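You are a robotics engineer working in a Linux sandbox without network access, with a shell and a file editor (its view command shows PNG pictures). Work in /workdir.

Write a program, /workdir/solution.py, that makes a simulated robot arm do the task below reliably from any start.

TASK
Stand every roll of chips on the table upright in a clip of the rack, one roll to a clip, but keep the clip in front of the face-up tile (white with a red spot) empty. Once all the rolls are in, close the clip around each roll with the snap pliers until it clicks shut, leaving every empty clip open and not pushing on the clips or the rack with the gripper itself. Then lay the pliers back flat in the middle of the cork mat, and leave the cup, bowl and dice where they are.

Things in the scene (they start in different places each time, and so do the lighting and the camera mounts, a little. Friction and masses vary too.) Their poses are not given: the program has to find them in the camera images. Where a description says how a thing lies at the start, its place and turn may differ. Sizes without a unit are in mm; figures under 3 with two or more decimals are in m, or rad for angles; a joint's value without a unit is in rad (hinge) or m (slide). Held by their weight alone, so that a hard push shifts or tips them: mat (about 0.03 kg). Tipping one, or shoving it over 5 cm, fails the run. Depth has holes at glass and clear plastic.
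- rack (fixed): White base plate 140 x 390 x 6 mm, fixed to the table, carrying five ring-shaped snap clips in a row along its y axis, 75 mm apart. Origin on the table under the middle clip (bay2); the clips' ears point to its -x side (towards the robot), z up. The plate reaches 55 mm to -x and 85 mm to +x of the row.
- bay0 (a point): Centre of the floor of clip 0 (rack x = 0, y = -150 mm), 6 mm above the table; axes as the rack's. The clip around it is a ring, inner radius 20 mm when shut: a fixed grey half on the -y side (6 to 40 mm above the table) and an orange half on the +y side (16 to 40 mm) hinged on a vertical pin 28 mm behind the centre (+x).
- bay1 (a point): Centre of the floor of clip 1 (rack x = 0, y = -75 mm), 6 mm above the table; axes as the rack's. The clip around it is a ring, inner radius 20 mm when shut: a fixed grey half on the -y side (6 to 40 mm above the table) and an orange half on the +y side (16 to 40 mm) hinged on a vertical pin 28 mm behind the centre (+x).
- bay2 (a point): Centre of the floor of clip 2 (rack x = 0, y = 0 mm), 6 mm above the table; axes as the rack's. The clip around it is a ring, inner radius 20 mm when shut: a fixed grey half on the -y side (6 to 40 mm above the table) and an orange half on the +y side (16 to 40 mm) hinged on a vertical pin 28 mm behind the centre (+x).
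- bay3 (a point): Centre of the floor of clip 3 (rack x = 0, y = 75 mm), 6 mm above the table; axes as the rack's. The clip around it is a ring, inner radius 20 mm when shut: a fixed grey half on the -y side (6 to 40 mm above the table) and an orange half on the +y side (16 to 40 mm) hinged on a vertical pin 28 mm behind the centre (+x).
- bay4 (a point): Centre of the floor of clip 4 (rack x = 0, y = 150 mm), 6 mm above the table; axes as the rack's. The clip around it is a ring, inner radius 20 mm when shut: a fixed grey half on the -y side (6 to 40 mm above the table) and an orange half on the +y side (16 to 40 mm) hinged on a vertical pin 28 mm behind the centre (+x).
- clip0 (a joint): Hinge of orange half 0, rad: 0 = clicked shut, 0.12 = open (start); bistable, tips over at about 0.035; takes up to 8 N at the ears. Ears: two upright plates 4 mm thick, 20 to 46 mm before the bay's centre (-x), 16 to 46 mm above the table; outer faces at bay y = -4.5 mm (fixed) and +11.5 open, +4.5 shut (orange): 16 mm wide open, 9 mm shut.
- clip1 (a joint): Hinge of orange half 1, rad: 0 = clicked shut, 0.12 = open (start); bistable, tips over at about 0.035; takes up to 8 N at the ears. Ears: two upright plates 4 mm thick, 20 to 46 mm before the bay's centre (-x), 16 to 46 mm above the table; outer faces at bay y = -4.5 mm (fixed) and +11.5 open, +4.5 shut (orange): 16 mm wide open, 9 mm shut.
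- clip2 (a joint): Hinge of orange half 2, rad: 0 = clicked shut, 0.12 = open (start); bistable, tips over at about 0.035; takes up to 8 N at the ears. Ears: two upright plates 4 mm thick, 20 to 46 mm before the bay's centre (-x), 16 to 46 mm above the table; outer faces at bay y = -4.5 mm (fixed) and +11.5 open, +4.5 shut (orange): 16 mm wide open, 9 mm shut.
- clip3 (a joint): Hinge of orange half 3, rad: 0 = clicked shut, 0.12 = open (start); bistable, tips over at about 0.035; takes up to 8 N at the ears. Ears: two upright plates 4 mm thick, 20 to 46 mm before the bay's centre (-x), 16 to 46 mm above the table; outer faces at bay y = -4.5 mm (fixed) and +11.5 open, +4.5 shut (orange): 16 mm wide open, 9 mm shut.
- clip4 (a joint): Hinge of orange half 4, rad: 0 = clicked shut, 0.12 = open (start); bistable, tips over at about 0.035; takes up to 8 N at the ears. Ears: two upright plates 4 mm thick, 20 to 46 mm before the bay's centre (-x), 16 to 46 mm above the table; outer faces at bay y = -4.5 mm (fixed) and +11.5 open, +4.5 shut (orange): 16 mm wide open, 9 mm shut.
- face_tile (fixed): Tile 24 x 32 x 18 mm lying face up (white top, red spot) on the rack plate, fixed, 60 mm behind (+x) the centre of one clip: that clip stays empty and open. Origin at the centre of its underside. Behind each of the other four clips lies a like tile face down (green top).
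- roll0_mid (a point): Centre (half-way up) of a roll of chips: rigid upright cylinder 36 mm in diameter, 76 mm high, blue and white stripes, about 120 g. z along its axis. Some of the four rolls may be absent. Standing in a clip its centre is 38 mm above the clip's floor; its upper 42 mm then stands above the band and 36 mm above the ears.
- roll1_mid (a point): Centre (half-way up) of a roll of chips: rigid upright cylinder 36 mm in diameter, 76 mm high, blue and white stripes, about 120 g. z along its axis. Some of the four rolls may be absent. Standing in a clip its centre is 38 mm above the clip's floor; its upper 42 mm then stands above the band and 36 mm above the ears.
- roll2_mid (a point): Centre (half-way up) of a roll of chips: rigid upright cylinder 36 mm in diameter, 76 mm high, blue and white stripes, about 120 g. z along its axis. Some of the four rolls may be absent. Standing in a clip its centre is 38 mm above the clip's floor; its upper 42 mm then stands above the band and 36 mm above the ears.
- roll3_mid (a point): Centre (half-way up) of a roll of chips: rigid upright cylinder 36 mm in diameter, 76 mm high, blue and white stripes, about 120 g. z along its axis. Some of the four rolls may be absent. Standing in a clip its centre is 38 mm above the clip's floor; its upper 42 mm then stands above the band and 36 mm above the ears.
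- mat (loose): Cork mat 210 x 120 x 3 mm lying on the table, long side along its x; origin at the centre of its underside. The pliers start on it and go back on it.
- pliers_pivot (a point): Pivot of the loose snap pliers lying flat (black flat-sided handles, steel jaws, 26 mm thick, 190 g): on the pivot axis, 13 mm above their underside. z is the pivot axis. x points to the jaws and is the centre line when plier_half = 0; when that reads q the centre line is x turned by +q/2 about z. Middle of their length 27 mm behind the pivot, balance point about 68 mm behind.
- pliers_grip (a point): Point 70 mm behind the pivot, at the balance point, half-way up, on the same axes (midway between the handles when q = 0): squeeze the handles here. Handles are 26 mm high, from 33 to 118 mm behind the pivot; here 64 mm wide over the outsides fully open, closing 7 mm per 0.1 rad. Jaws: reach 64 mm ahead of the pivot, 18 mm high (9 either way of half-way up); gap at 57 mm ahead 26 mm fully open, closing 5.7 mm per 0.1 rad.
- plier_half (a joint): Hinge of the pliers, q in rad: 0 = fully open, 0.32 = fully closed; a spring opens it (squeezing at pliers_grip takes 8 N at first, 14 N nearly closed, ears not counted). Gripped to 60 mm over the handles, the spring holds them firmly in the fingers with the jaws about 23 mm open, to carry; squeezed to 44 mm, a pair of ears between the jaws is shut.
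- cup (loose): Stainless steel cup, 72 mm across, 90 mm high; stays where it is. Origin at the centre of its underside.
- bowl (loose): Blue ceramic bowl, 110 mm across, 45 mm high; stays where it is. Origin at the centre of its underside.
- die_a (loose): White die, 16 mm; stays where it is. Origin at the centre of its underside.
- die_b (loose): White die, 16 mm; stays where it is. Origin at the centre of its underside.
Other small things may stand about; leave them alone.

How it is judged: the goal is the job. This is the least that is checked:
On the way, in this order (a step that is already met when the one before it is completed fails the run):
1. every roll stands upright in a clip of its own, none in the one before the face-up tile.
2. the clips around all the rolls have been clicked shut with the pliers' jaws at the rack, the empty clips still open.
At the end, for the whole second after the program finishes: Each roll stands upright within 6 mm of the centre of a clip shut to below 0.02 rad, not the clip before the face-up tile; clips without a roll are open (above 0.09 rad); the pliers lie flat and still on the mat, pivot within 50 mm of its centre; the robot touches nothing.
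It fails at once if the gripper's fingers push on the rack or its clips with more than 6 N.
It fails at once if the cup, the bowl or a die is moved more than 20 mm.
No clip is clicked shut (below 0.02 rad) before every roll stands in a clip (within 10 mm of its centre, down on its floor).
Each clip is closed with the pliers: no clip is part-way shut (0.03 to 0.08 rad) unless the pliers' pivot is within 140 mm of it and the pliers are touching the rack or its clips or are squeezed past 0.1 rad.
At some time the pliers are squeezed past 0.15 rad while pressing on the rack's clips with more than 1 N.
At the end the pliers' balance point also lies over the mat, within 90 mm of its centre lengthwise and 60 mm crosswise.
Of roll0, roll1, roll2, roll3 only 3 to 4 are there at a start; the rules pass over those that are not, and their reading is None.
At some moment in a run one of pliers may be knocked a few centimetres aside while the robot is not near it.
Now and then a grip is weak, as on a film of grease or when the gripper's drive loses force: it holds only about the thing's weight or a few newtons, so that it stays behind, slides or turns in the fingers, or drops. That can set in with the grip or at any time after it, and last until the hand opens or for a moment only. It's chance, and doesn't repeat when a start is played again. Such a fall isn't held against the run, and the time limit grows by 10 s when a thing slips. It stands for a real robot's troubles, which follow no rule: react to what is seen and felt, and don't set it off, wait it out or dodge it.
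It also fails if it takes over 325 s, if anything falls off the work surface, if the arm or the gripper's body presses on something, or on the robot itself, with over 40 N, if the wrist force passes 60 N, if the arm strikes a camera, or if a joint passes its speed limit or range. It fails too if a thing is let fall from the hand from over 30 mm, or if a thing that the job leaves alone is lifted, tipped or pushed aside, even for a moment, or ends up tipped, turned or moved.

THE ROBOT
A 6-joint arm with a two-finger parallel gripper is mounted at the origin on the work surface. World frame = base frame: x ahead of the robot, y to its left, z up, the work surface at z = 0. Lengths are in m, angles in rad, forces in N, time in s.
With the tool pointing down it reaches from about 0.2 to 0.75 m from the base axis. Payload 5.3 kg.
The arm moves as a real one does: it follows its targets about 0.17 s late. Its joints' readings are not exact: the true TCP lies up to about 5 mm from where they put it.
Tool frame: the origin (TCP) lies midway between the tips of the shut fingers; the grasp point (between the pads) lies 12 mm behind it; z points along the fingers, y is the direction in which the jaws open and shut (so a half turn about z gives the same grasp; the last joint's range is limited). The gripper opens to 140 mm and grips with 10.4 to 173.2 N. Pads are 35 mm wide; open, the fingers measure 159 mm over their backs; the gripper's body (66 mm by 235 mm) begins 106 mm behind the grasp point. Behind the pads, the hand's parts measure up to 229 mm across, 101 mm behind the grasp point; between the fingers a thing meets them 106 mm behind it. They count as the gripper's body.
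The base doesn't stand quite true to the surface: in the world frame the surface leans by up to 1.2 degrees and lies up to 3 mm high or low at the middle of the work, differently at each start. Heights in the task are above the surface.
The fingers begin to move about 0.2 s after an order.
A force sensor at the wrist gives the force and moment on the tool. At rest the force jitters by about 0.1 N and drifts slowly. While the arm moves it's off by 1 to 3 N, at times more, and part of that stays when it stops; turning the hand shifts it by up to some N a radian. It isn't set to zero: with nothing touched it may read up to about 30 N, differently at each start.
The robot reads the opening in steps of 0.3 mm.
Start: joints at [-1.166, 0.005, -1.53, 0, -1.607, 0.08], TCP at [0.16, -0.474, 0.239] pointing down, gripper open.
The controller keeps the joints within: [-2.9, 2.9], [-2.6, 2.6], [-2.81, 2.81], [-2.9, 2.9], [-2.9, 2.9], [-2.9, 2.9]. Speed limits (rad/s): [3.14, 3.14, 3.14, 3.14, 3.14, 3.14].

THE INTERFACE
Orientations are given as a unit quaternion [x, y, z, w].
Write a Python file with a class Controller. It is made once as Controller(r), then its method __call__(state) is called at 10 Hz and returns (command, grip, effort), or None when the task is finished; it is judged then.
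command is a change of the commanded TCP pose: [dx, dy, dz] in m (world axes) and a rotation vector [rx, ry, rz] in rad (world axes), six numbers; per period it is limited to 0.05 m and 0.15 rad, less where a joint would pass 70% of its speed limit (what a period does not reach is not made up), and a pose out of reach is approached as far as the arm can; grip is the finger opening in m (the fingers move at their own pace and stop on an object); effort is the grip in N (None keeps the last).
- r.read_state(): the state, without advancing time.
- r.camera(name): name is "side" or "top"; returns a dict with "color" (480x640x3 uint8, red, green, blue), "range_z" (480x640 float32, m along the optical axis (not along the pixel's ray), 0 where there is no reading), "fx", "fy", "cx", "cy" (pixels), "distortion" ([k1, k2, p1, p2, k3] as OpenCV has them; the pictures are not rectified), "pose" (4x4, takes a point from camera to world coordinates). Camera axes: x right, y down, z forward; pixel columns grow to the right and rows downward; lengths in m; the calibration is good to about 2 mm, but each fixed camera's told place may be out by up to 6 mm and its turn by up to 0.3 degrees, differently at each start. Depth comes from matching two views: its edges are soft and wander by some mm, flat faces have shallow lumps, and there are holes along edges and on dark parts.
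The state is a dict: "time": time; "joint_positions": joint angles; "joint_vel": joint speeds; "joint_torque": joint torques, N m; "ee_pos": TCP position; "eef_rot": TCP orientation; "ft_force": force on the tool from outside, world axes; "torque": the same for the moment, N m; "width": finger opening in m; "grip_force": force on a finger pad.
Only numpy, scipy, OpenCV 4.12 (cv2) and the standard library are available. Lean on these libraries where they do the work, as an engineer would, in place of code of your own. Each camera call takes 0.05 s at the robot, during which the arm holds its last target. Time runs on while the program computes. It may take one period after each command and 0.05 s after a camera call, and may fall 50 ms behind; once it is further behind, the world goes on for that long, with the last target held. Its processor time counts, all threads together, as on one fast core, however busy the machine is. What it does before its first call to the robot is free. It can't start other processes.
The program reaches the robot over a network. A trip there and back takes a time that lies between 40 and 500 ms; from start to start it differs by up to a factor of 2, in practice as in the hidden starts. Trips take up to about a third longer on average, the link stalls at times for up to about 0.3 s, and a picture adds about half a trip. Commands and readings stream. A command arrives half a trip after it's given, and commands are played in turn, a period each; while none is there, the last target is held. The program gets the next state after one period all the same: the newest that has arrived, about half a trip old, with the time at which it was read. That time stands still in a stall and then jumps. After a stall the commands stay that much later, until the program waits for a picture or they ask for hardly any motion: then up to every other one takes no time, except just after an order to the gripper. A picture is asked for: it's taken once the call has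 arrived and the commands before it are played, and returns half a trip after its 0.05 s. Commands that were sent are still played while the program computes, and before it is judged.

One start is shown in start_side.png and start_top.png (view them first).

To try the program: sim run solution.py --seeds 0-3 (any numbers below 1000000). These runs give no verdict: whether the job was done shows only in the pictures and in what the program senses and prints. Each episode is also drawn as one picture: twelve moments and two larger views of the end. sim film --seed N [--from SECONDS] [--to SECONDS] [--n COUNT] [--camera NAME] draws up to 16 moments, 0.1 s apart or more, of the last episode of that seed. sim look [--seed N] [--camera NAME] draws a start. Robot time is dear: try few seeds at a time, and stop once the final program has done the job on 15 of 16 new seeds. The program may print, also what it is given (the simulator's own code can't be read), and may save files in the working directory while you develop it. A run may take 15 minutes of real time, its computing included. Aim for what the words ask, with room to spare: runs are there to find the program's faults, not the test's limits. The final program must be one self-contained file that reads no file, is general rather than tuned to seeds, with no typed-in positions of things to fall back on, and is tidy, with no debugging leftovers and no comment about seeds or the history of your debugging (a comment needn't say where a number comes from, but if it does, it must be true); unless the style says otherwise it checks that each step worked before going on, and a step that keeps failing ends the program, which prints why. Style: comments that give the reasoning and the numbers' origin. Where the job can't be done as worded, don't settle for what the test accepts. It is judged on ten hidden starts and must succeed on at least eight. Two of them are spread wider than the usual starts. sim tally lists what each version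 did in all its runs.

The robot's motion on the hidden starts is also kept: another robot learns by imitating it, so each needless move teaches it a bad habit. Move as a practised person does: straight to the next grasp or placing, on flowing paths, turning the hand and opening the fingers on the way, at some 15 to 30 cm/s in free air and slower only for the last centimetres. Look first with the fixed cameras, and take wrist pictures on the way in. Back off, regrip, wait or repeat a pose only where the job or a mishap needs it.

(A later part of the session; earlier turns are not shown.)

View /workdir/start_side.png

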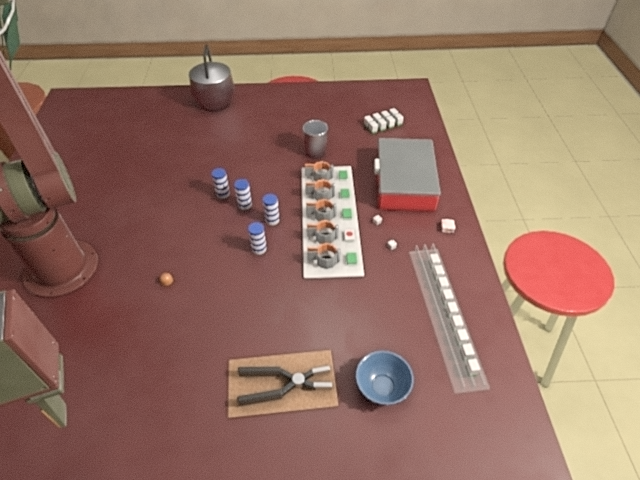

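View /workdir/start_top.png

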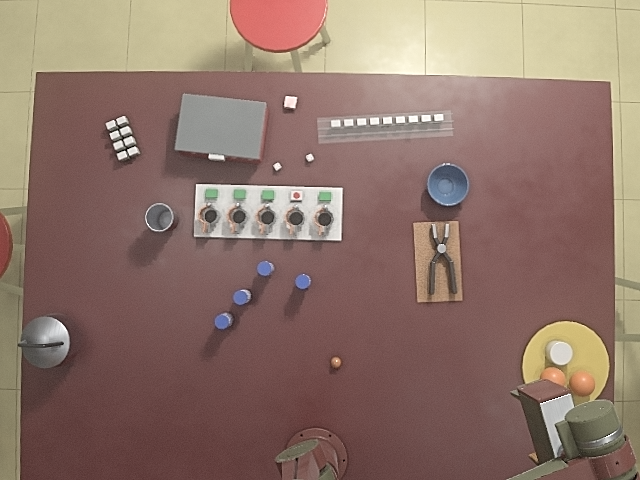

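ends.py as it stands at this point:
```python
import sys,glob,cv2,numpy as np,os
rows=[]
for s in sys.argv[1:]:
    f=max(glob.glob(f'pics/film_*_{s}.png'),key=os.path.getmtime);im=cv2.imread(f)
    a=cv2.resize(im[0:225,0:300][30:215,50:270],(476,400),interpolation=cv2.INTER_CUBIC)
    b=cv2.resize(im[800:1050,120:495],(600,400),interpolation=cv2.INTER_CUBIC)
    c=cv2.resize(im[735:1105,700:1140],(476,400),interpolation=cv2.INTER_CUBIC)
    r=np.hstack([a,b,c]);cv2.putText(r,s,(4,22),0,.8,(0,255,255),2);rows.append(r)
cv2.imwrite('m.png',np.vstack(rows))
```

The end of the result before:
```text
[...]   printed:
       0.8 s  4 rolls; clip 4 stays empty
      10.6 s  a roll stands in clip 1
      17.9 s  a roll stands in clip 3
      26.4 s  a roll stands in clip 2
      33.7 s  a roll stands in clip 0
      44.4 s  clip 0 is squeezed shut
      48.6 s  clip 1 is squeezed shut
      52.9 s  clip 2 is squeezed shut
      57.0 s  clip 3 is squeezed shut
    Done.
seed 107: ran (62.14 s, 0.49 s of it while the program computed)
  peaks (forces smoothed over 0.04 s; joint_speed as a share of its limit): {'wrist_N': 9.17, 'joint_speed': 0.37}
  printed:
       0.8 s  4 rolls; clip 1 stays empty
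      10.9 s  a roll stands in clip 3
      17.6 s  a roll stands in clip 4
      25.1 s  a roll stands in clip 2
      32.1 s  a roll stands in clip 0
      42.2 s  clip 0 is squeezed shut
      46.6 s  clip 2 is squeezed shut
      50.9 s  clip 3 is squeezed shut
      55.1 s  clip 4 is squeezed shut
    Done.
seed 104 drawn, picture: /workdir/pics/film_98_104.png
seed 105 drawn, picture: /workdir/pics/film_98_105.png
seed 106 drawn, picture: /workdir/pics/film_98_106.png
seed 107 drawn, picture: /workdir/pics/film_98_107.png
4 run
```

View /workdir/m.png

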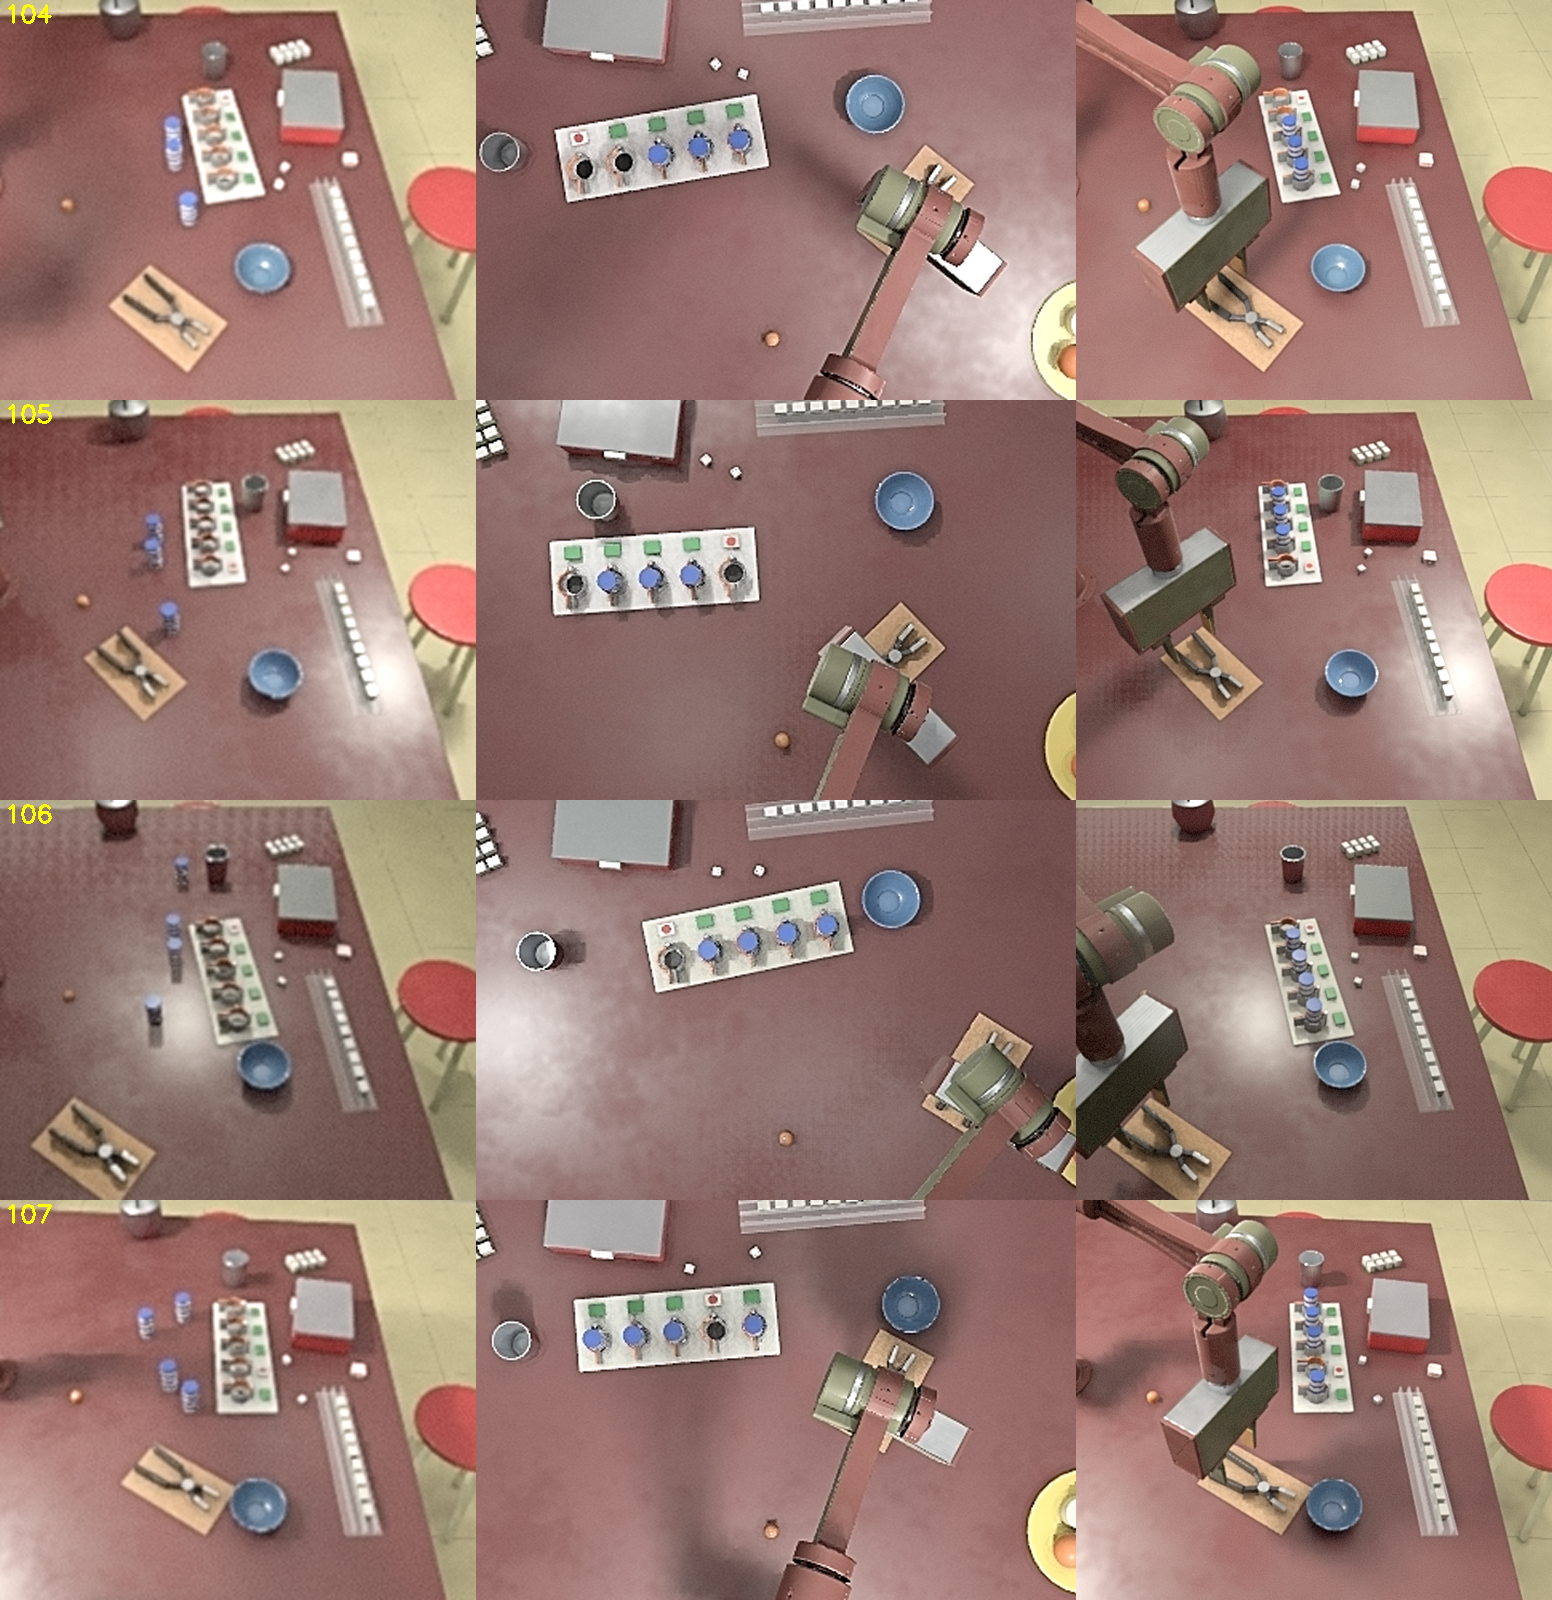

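```bash
cd /workdir && sim run solution.py --seeds 108-111 2>&1 | cut -c1-200; python3 ends.py 108 109 110 111
```

View /workdir/m.png

```text
seed 108: ran (51.47 s, 0.42 s of it while the program computed)
  peaks (forces smoothed over 0.04 s; joint_speed as a share of its limit): {'wrist_N': 11.7, 'joint_speed': 0.38}
  printed:
       0.7 s  3 rolls; clip 4 stays empty
      10.7 s  a roll stands in clip 2
      18.2 s  a roll stands in clip 3
      25.7 s  a roll stands in clip 1
      36.1 s  clip 1 is squeezed shut
      40.5 s  clip 2 is squeezed shut
      45.0 s  clip 3 is squeezed shut
    Done.
seed 109: ran (50.39 s, 0.42 s of it while the program computed)
  peaks (forces smoothed over 0.04 s; joint_speed as a share of its limit): {'wrist_N': 24.74, 'joint_speed': 0.38}
  printed:
       0.8 s  3 rolls; clip 4 stays empty
      10.5 s  a roll stands in clip 2
      17.9 s  a roll stands in clip 3
      25.0 s  a roll stands in clip 1
      35.2 s  clip 1 is squeezed shut
      39.4 s  clip 2 is squeezed shut
      43.7 s  clip 3 is squeezed shut
    Done.
seed 110: ran (57.17 s, 0.46 s of it while the program computed)
  peaks (forces smoothed over 0.04 s; joint_speed as a share of its limit): {'wrist_N': 8.39, 'joint_speed': 0.34}
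  printed:
       0.5 s  4 rolls; clip 4 stays empty
       9.8 s  a roll stands in clip 1
      16.8 s  a roll stands in clip 3
      24.0 s  a roll stands in clip 2
      30.6 s  a roll stands in clip 0
      39.9 s  clip 0 is squeezed shut
      43.7 s  clip 1 is squeezed shut
      47.6 s  clip 2 is squeezed shut
      51.4 s  clip 3 is squeezed shut
    Done.
seed 111: ran (64.35 s, 0.55 s of it while the program computed)
  peaks (forces smoothed over 0.04 s; joint_speed as a share of its limit): {'wrist_N': 10.91, 'joint_speed': 0.37}
  printed:
       0.8 s  4 rolls; clip 3 stays empty
      11.1 s  a roll stands in clip 1
      18.1 s  a roll stands in clip 4
      25.5 s  a roll stands in clip 2
      33.2 s  a roll stands in clip 0
      44.1 s  clip 0 is squeezed shut
      48.5 s  clip 1 is squeezed shut
      52.6 s  clip 2 is squeezed shut
      57.4 s  clip 4 is squeezed shut
    Done.
seed 108 drawn, picture: /workdir/pics/film_102_108.png
seed 109 drawn, picture: /workdir/pics/film_102_109.png
seed 110 drawn, picture: /workdir/pics/film_102_110.png
seed 111 drawn, picture: /workdir/pics/film_102_111.png
4 run
```

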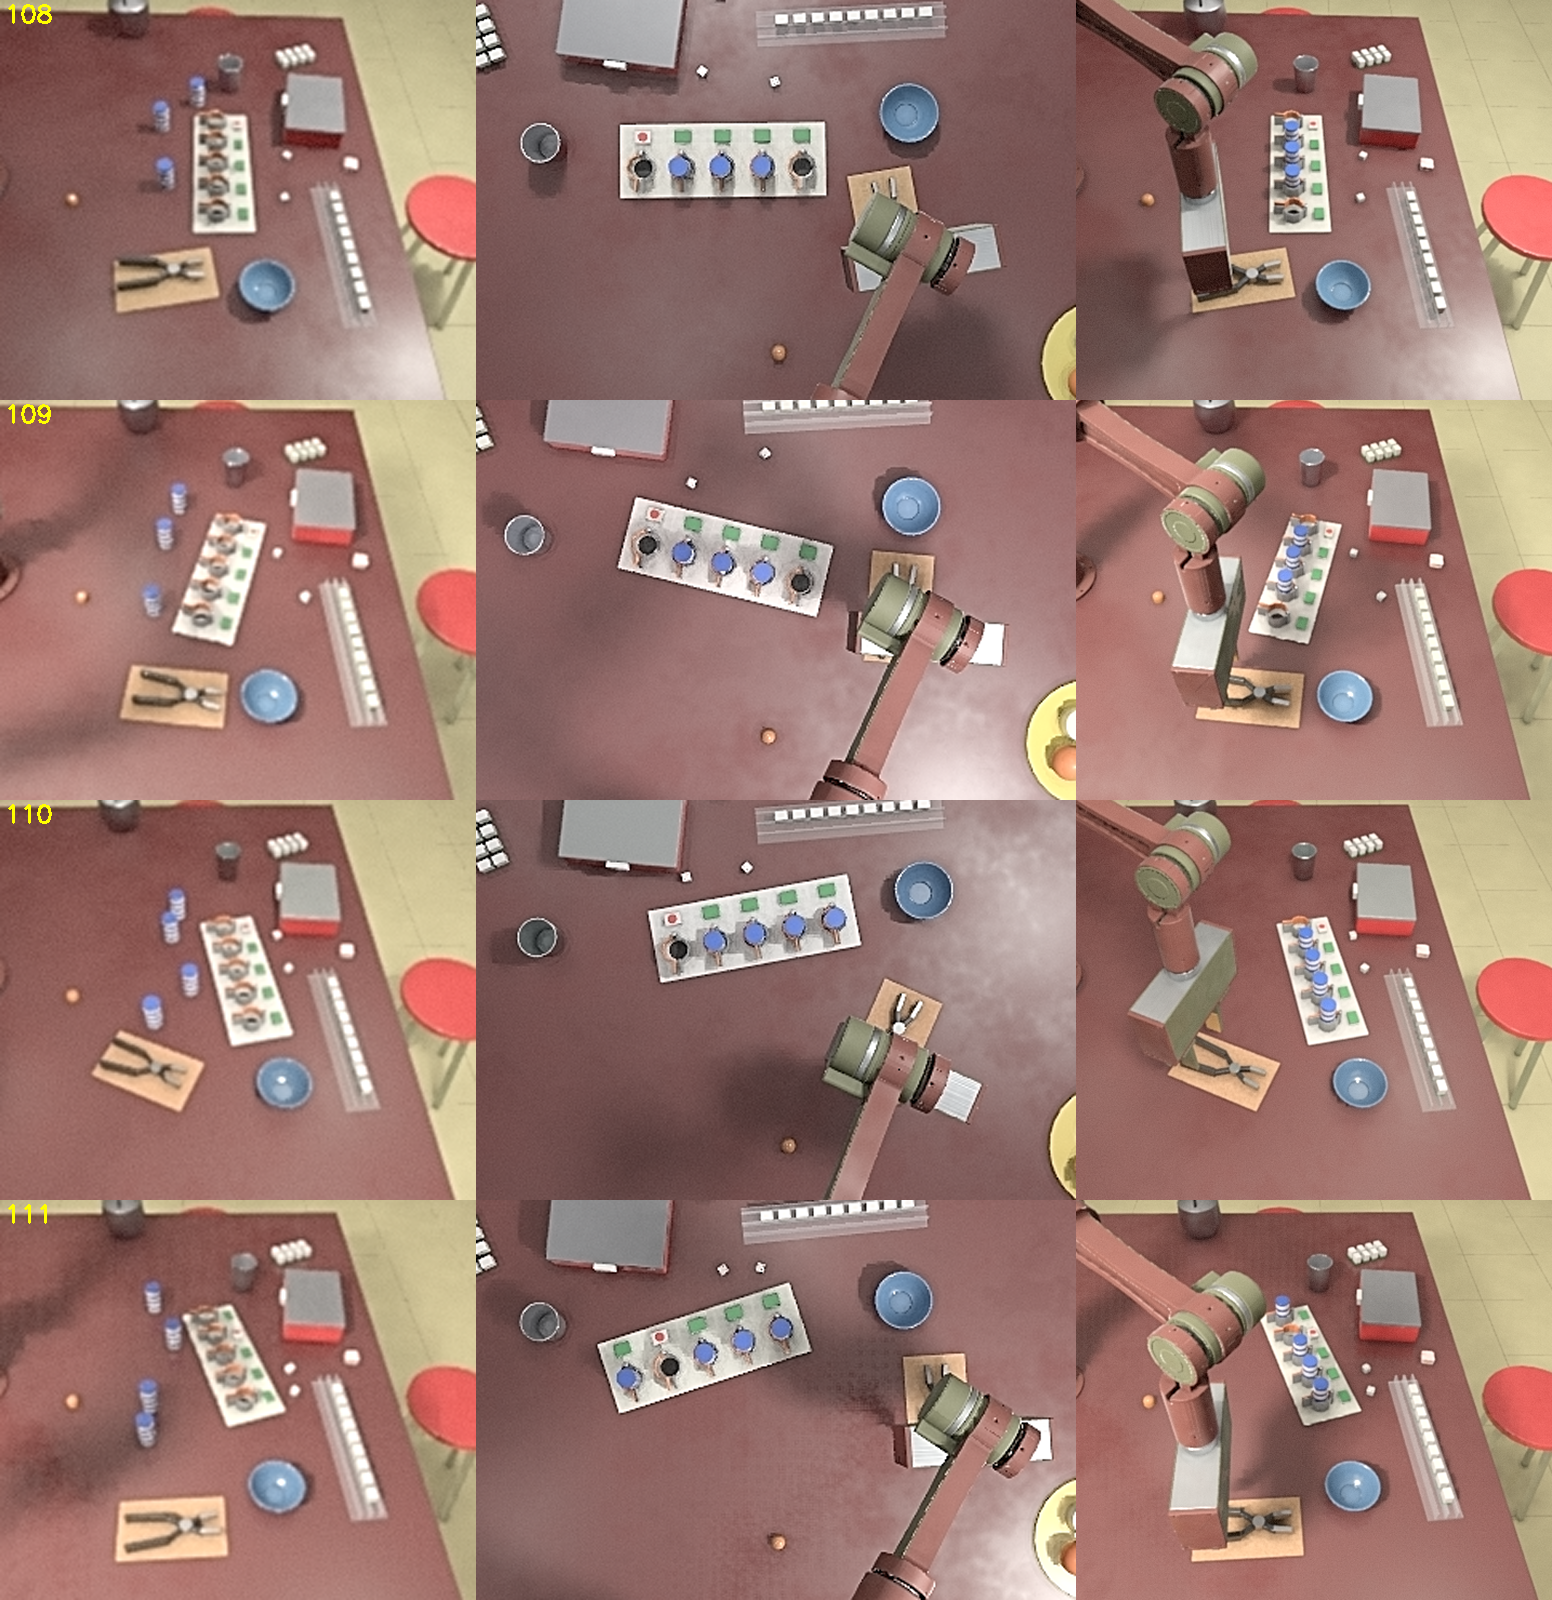

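```bash
cd /workdir && sim run solution.py --seeds 205,251,255,268 2>&1 | cut -c1-200; python3 ends.py 205 251 255 268
```

View /workdir/m.png

```text
seed 205: ran (64.15 s, 0.5 s of it while the program computed)
  peaks (forces smoothed over 0.04 s; joint_speed as a share of its limit): {'wrist_N': 14.11, 'joint_speed': 0.4}
  printed:
       0.6 s  4 rolls; clip 2 stays empty
      12.5 s  a roll stands in clip 4
      20.4 s  a roll stands in clip 3
      27.5 s  a roll stands in clip 1
      34.4 s  a roll stands in clip 0
      44.5 s  clip 0 is squeezed shut
      48.7 s  clip 1 is squeezed shut
      53.1 s  clip 3 is squeezed shut
      57.2 s  clip 4 is squeezed shut
    Done.
seed 251: ran (65.08 s, 0.45 s of it while the program computed)
  peaks (forces smoothed over 0.04 s; joint_speed as a share of its limit): {'wrist_N': 10.69, 'joint_speed': 0.37}
  printed:
       0.8 s  4 rolls; clip 0 stays empty
      11.5 s  a roll stands in clip 3
      18.8 s  a roll stands in clip 4
      26.9 s  a roll stands in clip 2
      34.0 s  a roll stands in clip 1
      44.8 s  clip 1 is squeezed shut
      49.1 s  clip 2 is squeezed shut
      53.6 s  clip 3 is squeezed shut
      58.1 s  clip 4 is squeezed shut
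    Done.
seed 255: ran (57.59 s, 0.49 s of it while the program computed)
  peaks (forces smoothed over 0.04 s; joint_speed as a share of its limit): {'wrist_N': 11.16, 'joint_speed': 0.36}
  printed:
       0.5 s  4 rolls; clip 4 stays empty
      10.6 s  a roll stands in clip 2
      17.1 s  a roll stands in clip 3
      23.8 s  a roll stands in clip 1
      30.2 s  a roll stands in clip 0
      40.0 s  clip 0 is squeezed shut
      43.7 s  clip 1 is squeezed shut
      47.7 s  clip 2 is squeezed shut
      51.5 s  clip 3 is squeezed shut
    Done.
seed 268: ran (65.42 s, 0.55 s of it while the program computed)
  peaks (forces smoothed over 0.04 s; joint_speed as a share of its limit): {'wrist_N': 10.08, 'joint_speed': 0.36}
  printed:
       0.7 s  4 rolls; clip 3 stays empty
      12.8 s  a roll stands in clip 4
      20.7 s  a roll stands in clip 2
      28.4 s  a roll stands in clip 1
      35.2 s  a roll stands in clip 0
      45.4 s  clip 0 is squeezed shut
      49.5 s  clip 1 is squeezed shut
      53.8 s  clip 2 is squeezed shut
      58.4 s  clip 4 is squeezed shut
    Done.
seed 205 drawn, picture: /workdir/pics/film_106_205.png
seed 251 drawn, picture: /workdir/pics/film_106_251.png
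seed 255 drawn, picture: /workdir/pics/film_106_255.png
seed 268 drawn, picture: /workdir/pics/film_106_268.png
4 run
```

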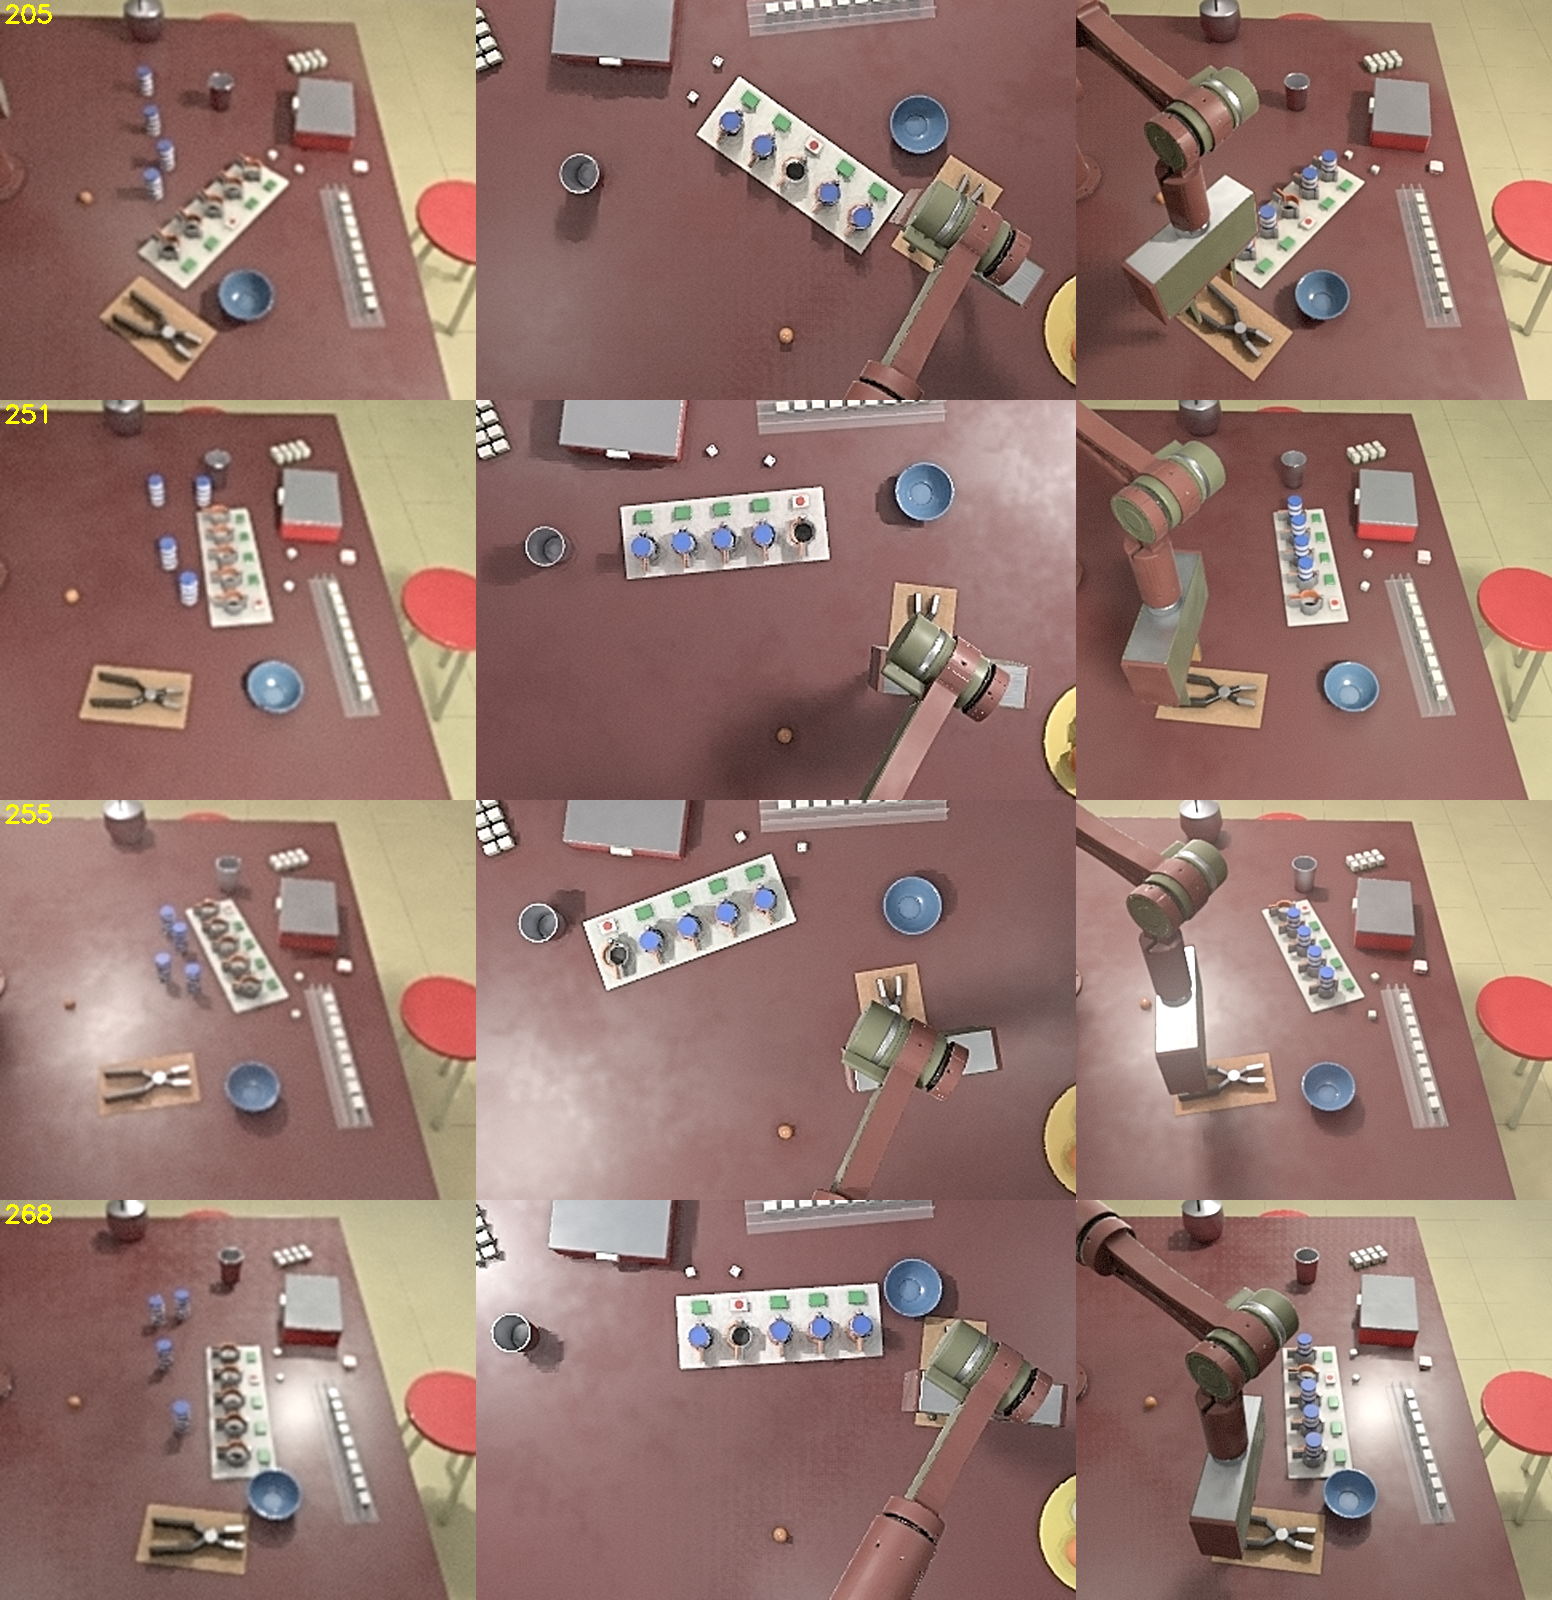

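```bash
cd /workdir && sim run solution.py --seeds 228,260,261,270 2>&1 | cut -c1-200; python3 ends.py 228 260 261 270; md5sum solution.py; sim tally | tail -30 | cut -c1-220
```

View /workdir/m.png

```text
seed 228: ran (69.96 s, 1.48 s of it while the program computed)
  peaks (forces smoothed over 0.04 s; joint_speed as a share of its limit): {'wrist_N': 12.49, 'joint_speed': 0.36}
  printed:
       0.6 s  4 rolls; clip 0 stays empty
      12.2 s  a roll stands in clip 4
      15.2 s  the roll is not in the fingers
      28.1 s  a roll stands in clip 3
      34.6 s  a roll stands in clip 2
      40.9 s  a roll stands in clip 1
      51.2 s  clip 1 is squeezed shut
      55.1 s  clip 2 is squeezed shut
      59.0 s  clip 3 is squeezed shut
      63.0 s  clip 4 is squeezed shut
    Done.
seed 260: ran (51.48 s, 0.38 s of it while the program computed)
  peaks (forces smoothed over 0.04 s; joint_speed as a share of its limit): {'wrist_N': 13.88, 'joint_speed': 0.38}
  printed:
       0.6 s  3 rolls; clip 2 stays empty
      10.0 s  a roll stands in clip 1
      18.3 s  a roll stands in clip 3
      25.5 s  a roll stands in clip 0
      35.8 s  clip 0 is squeezed shut
      39.9 s  clip 1 is squeezed shut
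      44.1 s  clip 3 is squeezed shut
    Done.
seed 261: ran (61.73 s, 0.52 s of it while the program computed)
  peaks (forces smoothed over 0.04 s; joint_speed as a share of its limit): {'wrist_N': 18.17, 'joint_speed': 0.32}
  printed:
       0.5 s  4 rolls; clip 2 stays empty
      11.0 s  a roll stands in clip 4
      17.8 s  a roll stands in clip 3
      25.1 s  a roll stands in clip 1
      31.8 s  a roll stands in clip 0
      42.6 s  clip 0 is squeezed shut
      46.5 s  clip 1 is squeezed shut
      50.7 s  clip 3 is squeezed shut
      54.7 s  clip 4 is squeezed shut
    Done.
seed 270: ran (53.24 s, 0.42 s of it while the program computed)
  peaks (forces smoothed over 0.04 s; joint_speed as a share of its limit): {'wrist_N': 14.25, 'joint_speed': 0.37}
  printed:
       0.8 s  3 rolls; clip 1 stays empty
      11.1 s  a roll stands in clip 2
      18.9 s  a roll stands in clip 3
      26.2 s  a roll stands in clip 0
      37.1 s  clip 0 is squeezed shut
      41.8 s  clip 2 is squeezed shut
      46.2 s  clip 3 is squeezed shut
    Done.
seed 228 drawn, picture: /workdir/pics/film_110_228.png
seed 260 drawn, picture: /workdir/pics/film_110_260.png
seed 261 drawn, picture: /workdir/pics/film_110_261.png
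seed 270 drawn, picture: /workdir/pics/film_110_270.png
4 run
cfe35e3db7ec54e9ac08cbae271e466a  solution.py
versions 1-7: 24 runs
version 8, dev.py: 3 runs, on seeds 7-8,10; peak wrist force 62 N, highest fall 21 mm, largest shift of a thing to be left alone 32 mm
version 9, dev.py: 4 runs, on seeds 7,10-12; peak wrist force 60 N, highest fall 14 mm, largest shift of a thing to be left alone 0 mm
version 10, dev.py: 4 runs, on seeds 10-13; peak wrist force 0 N, highest fall 0 mm, largest shift of a thing to be left alone 0 mm
version 11, dev.py: 4 runs, on seeds 10-13; peak wrist force 75 N, highest fall 29 mm, largest shift of a thing to be left alone 0 mm
version 12, dev.py: 3 runs, on seeds 10,14-15; peak wrist force 22 N, highest fall 34 mm, largest shift of a thing to be left alone 5 mm
version 13, dev.py: 4 runs, on seeds 14,16-18; peak wrist force 23 N, highest fall 35 mm, largest shift of a thing to be left alone 10 mm
version 14, grab.py: 40 runs, on seeds 20-59; peak wrist force 0 N, highest fall 0 mm, largest shift of a thing to be left alone 0 mm
version 15, dev.py: 1 runs, on seeds 18; peak wrist force 16 N, highest fall 6 mm, largest shift of a thing to be left alone 0 mm
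version 16, dev.py: 2 runs, on seeds 18,279; peak wrist force 38 N, highest fall 0 mm, largest shift of a thing to be left alone 0 mm
version 17, solution.py: 4 runs, on seeds 100-103; peak wrist force 23 N, highest fall 0 mm, largest shift of a thing to be left alone 0 mm
version 18, dev.py: 1 runs, on seeds 100; peak wrist force 12 N, highest fall 0 mm, largest shift of a thing to be left alone 0 mm
version 19, solution.py as it stands: 16 runs, on seeds 104-111,205,228,251,255,260-261,268,270; peak wrist force 25 N, highest fall 1 mm, largest shift of a thing to be left alone 0 mm
```

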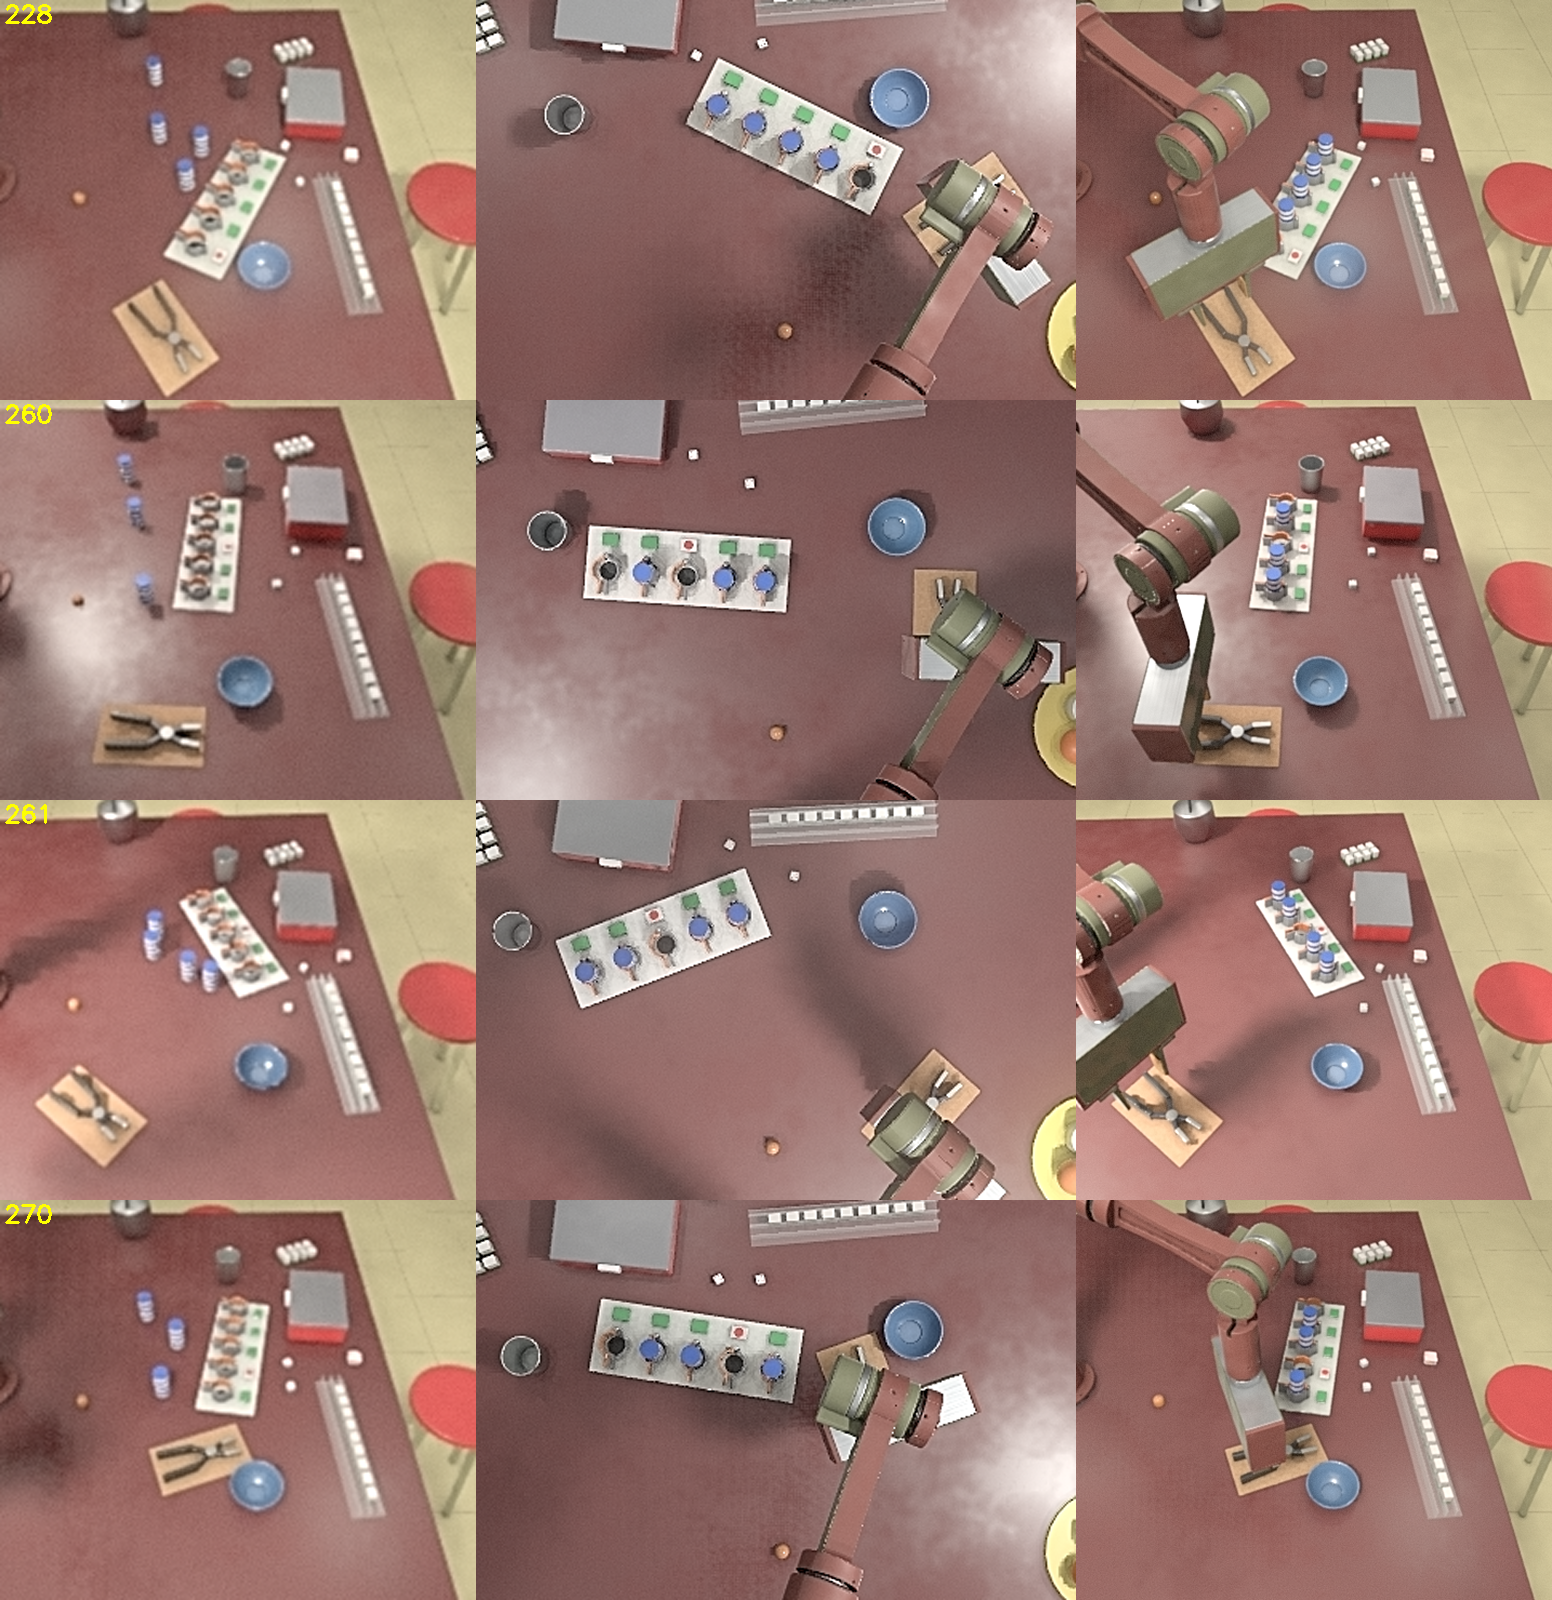

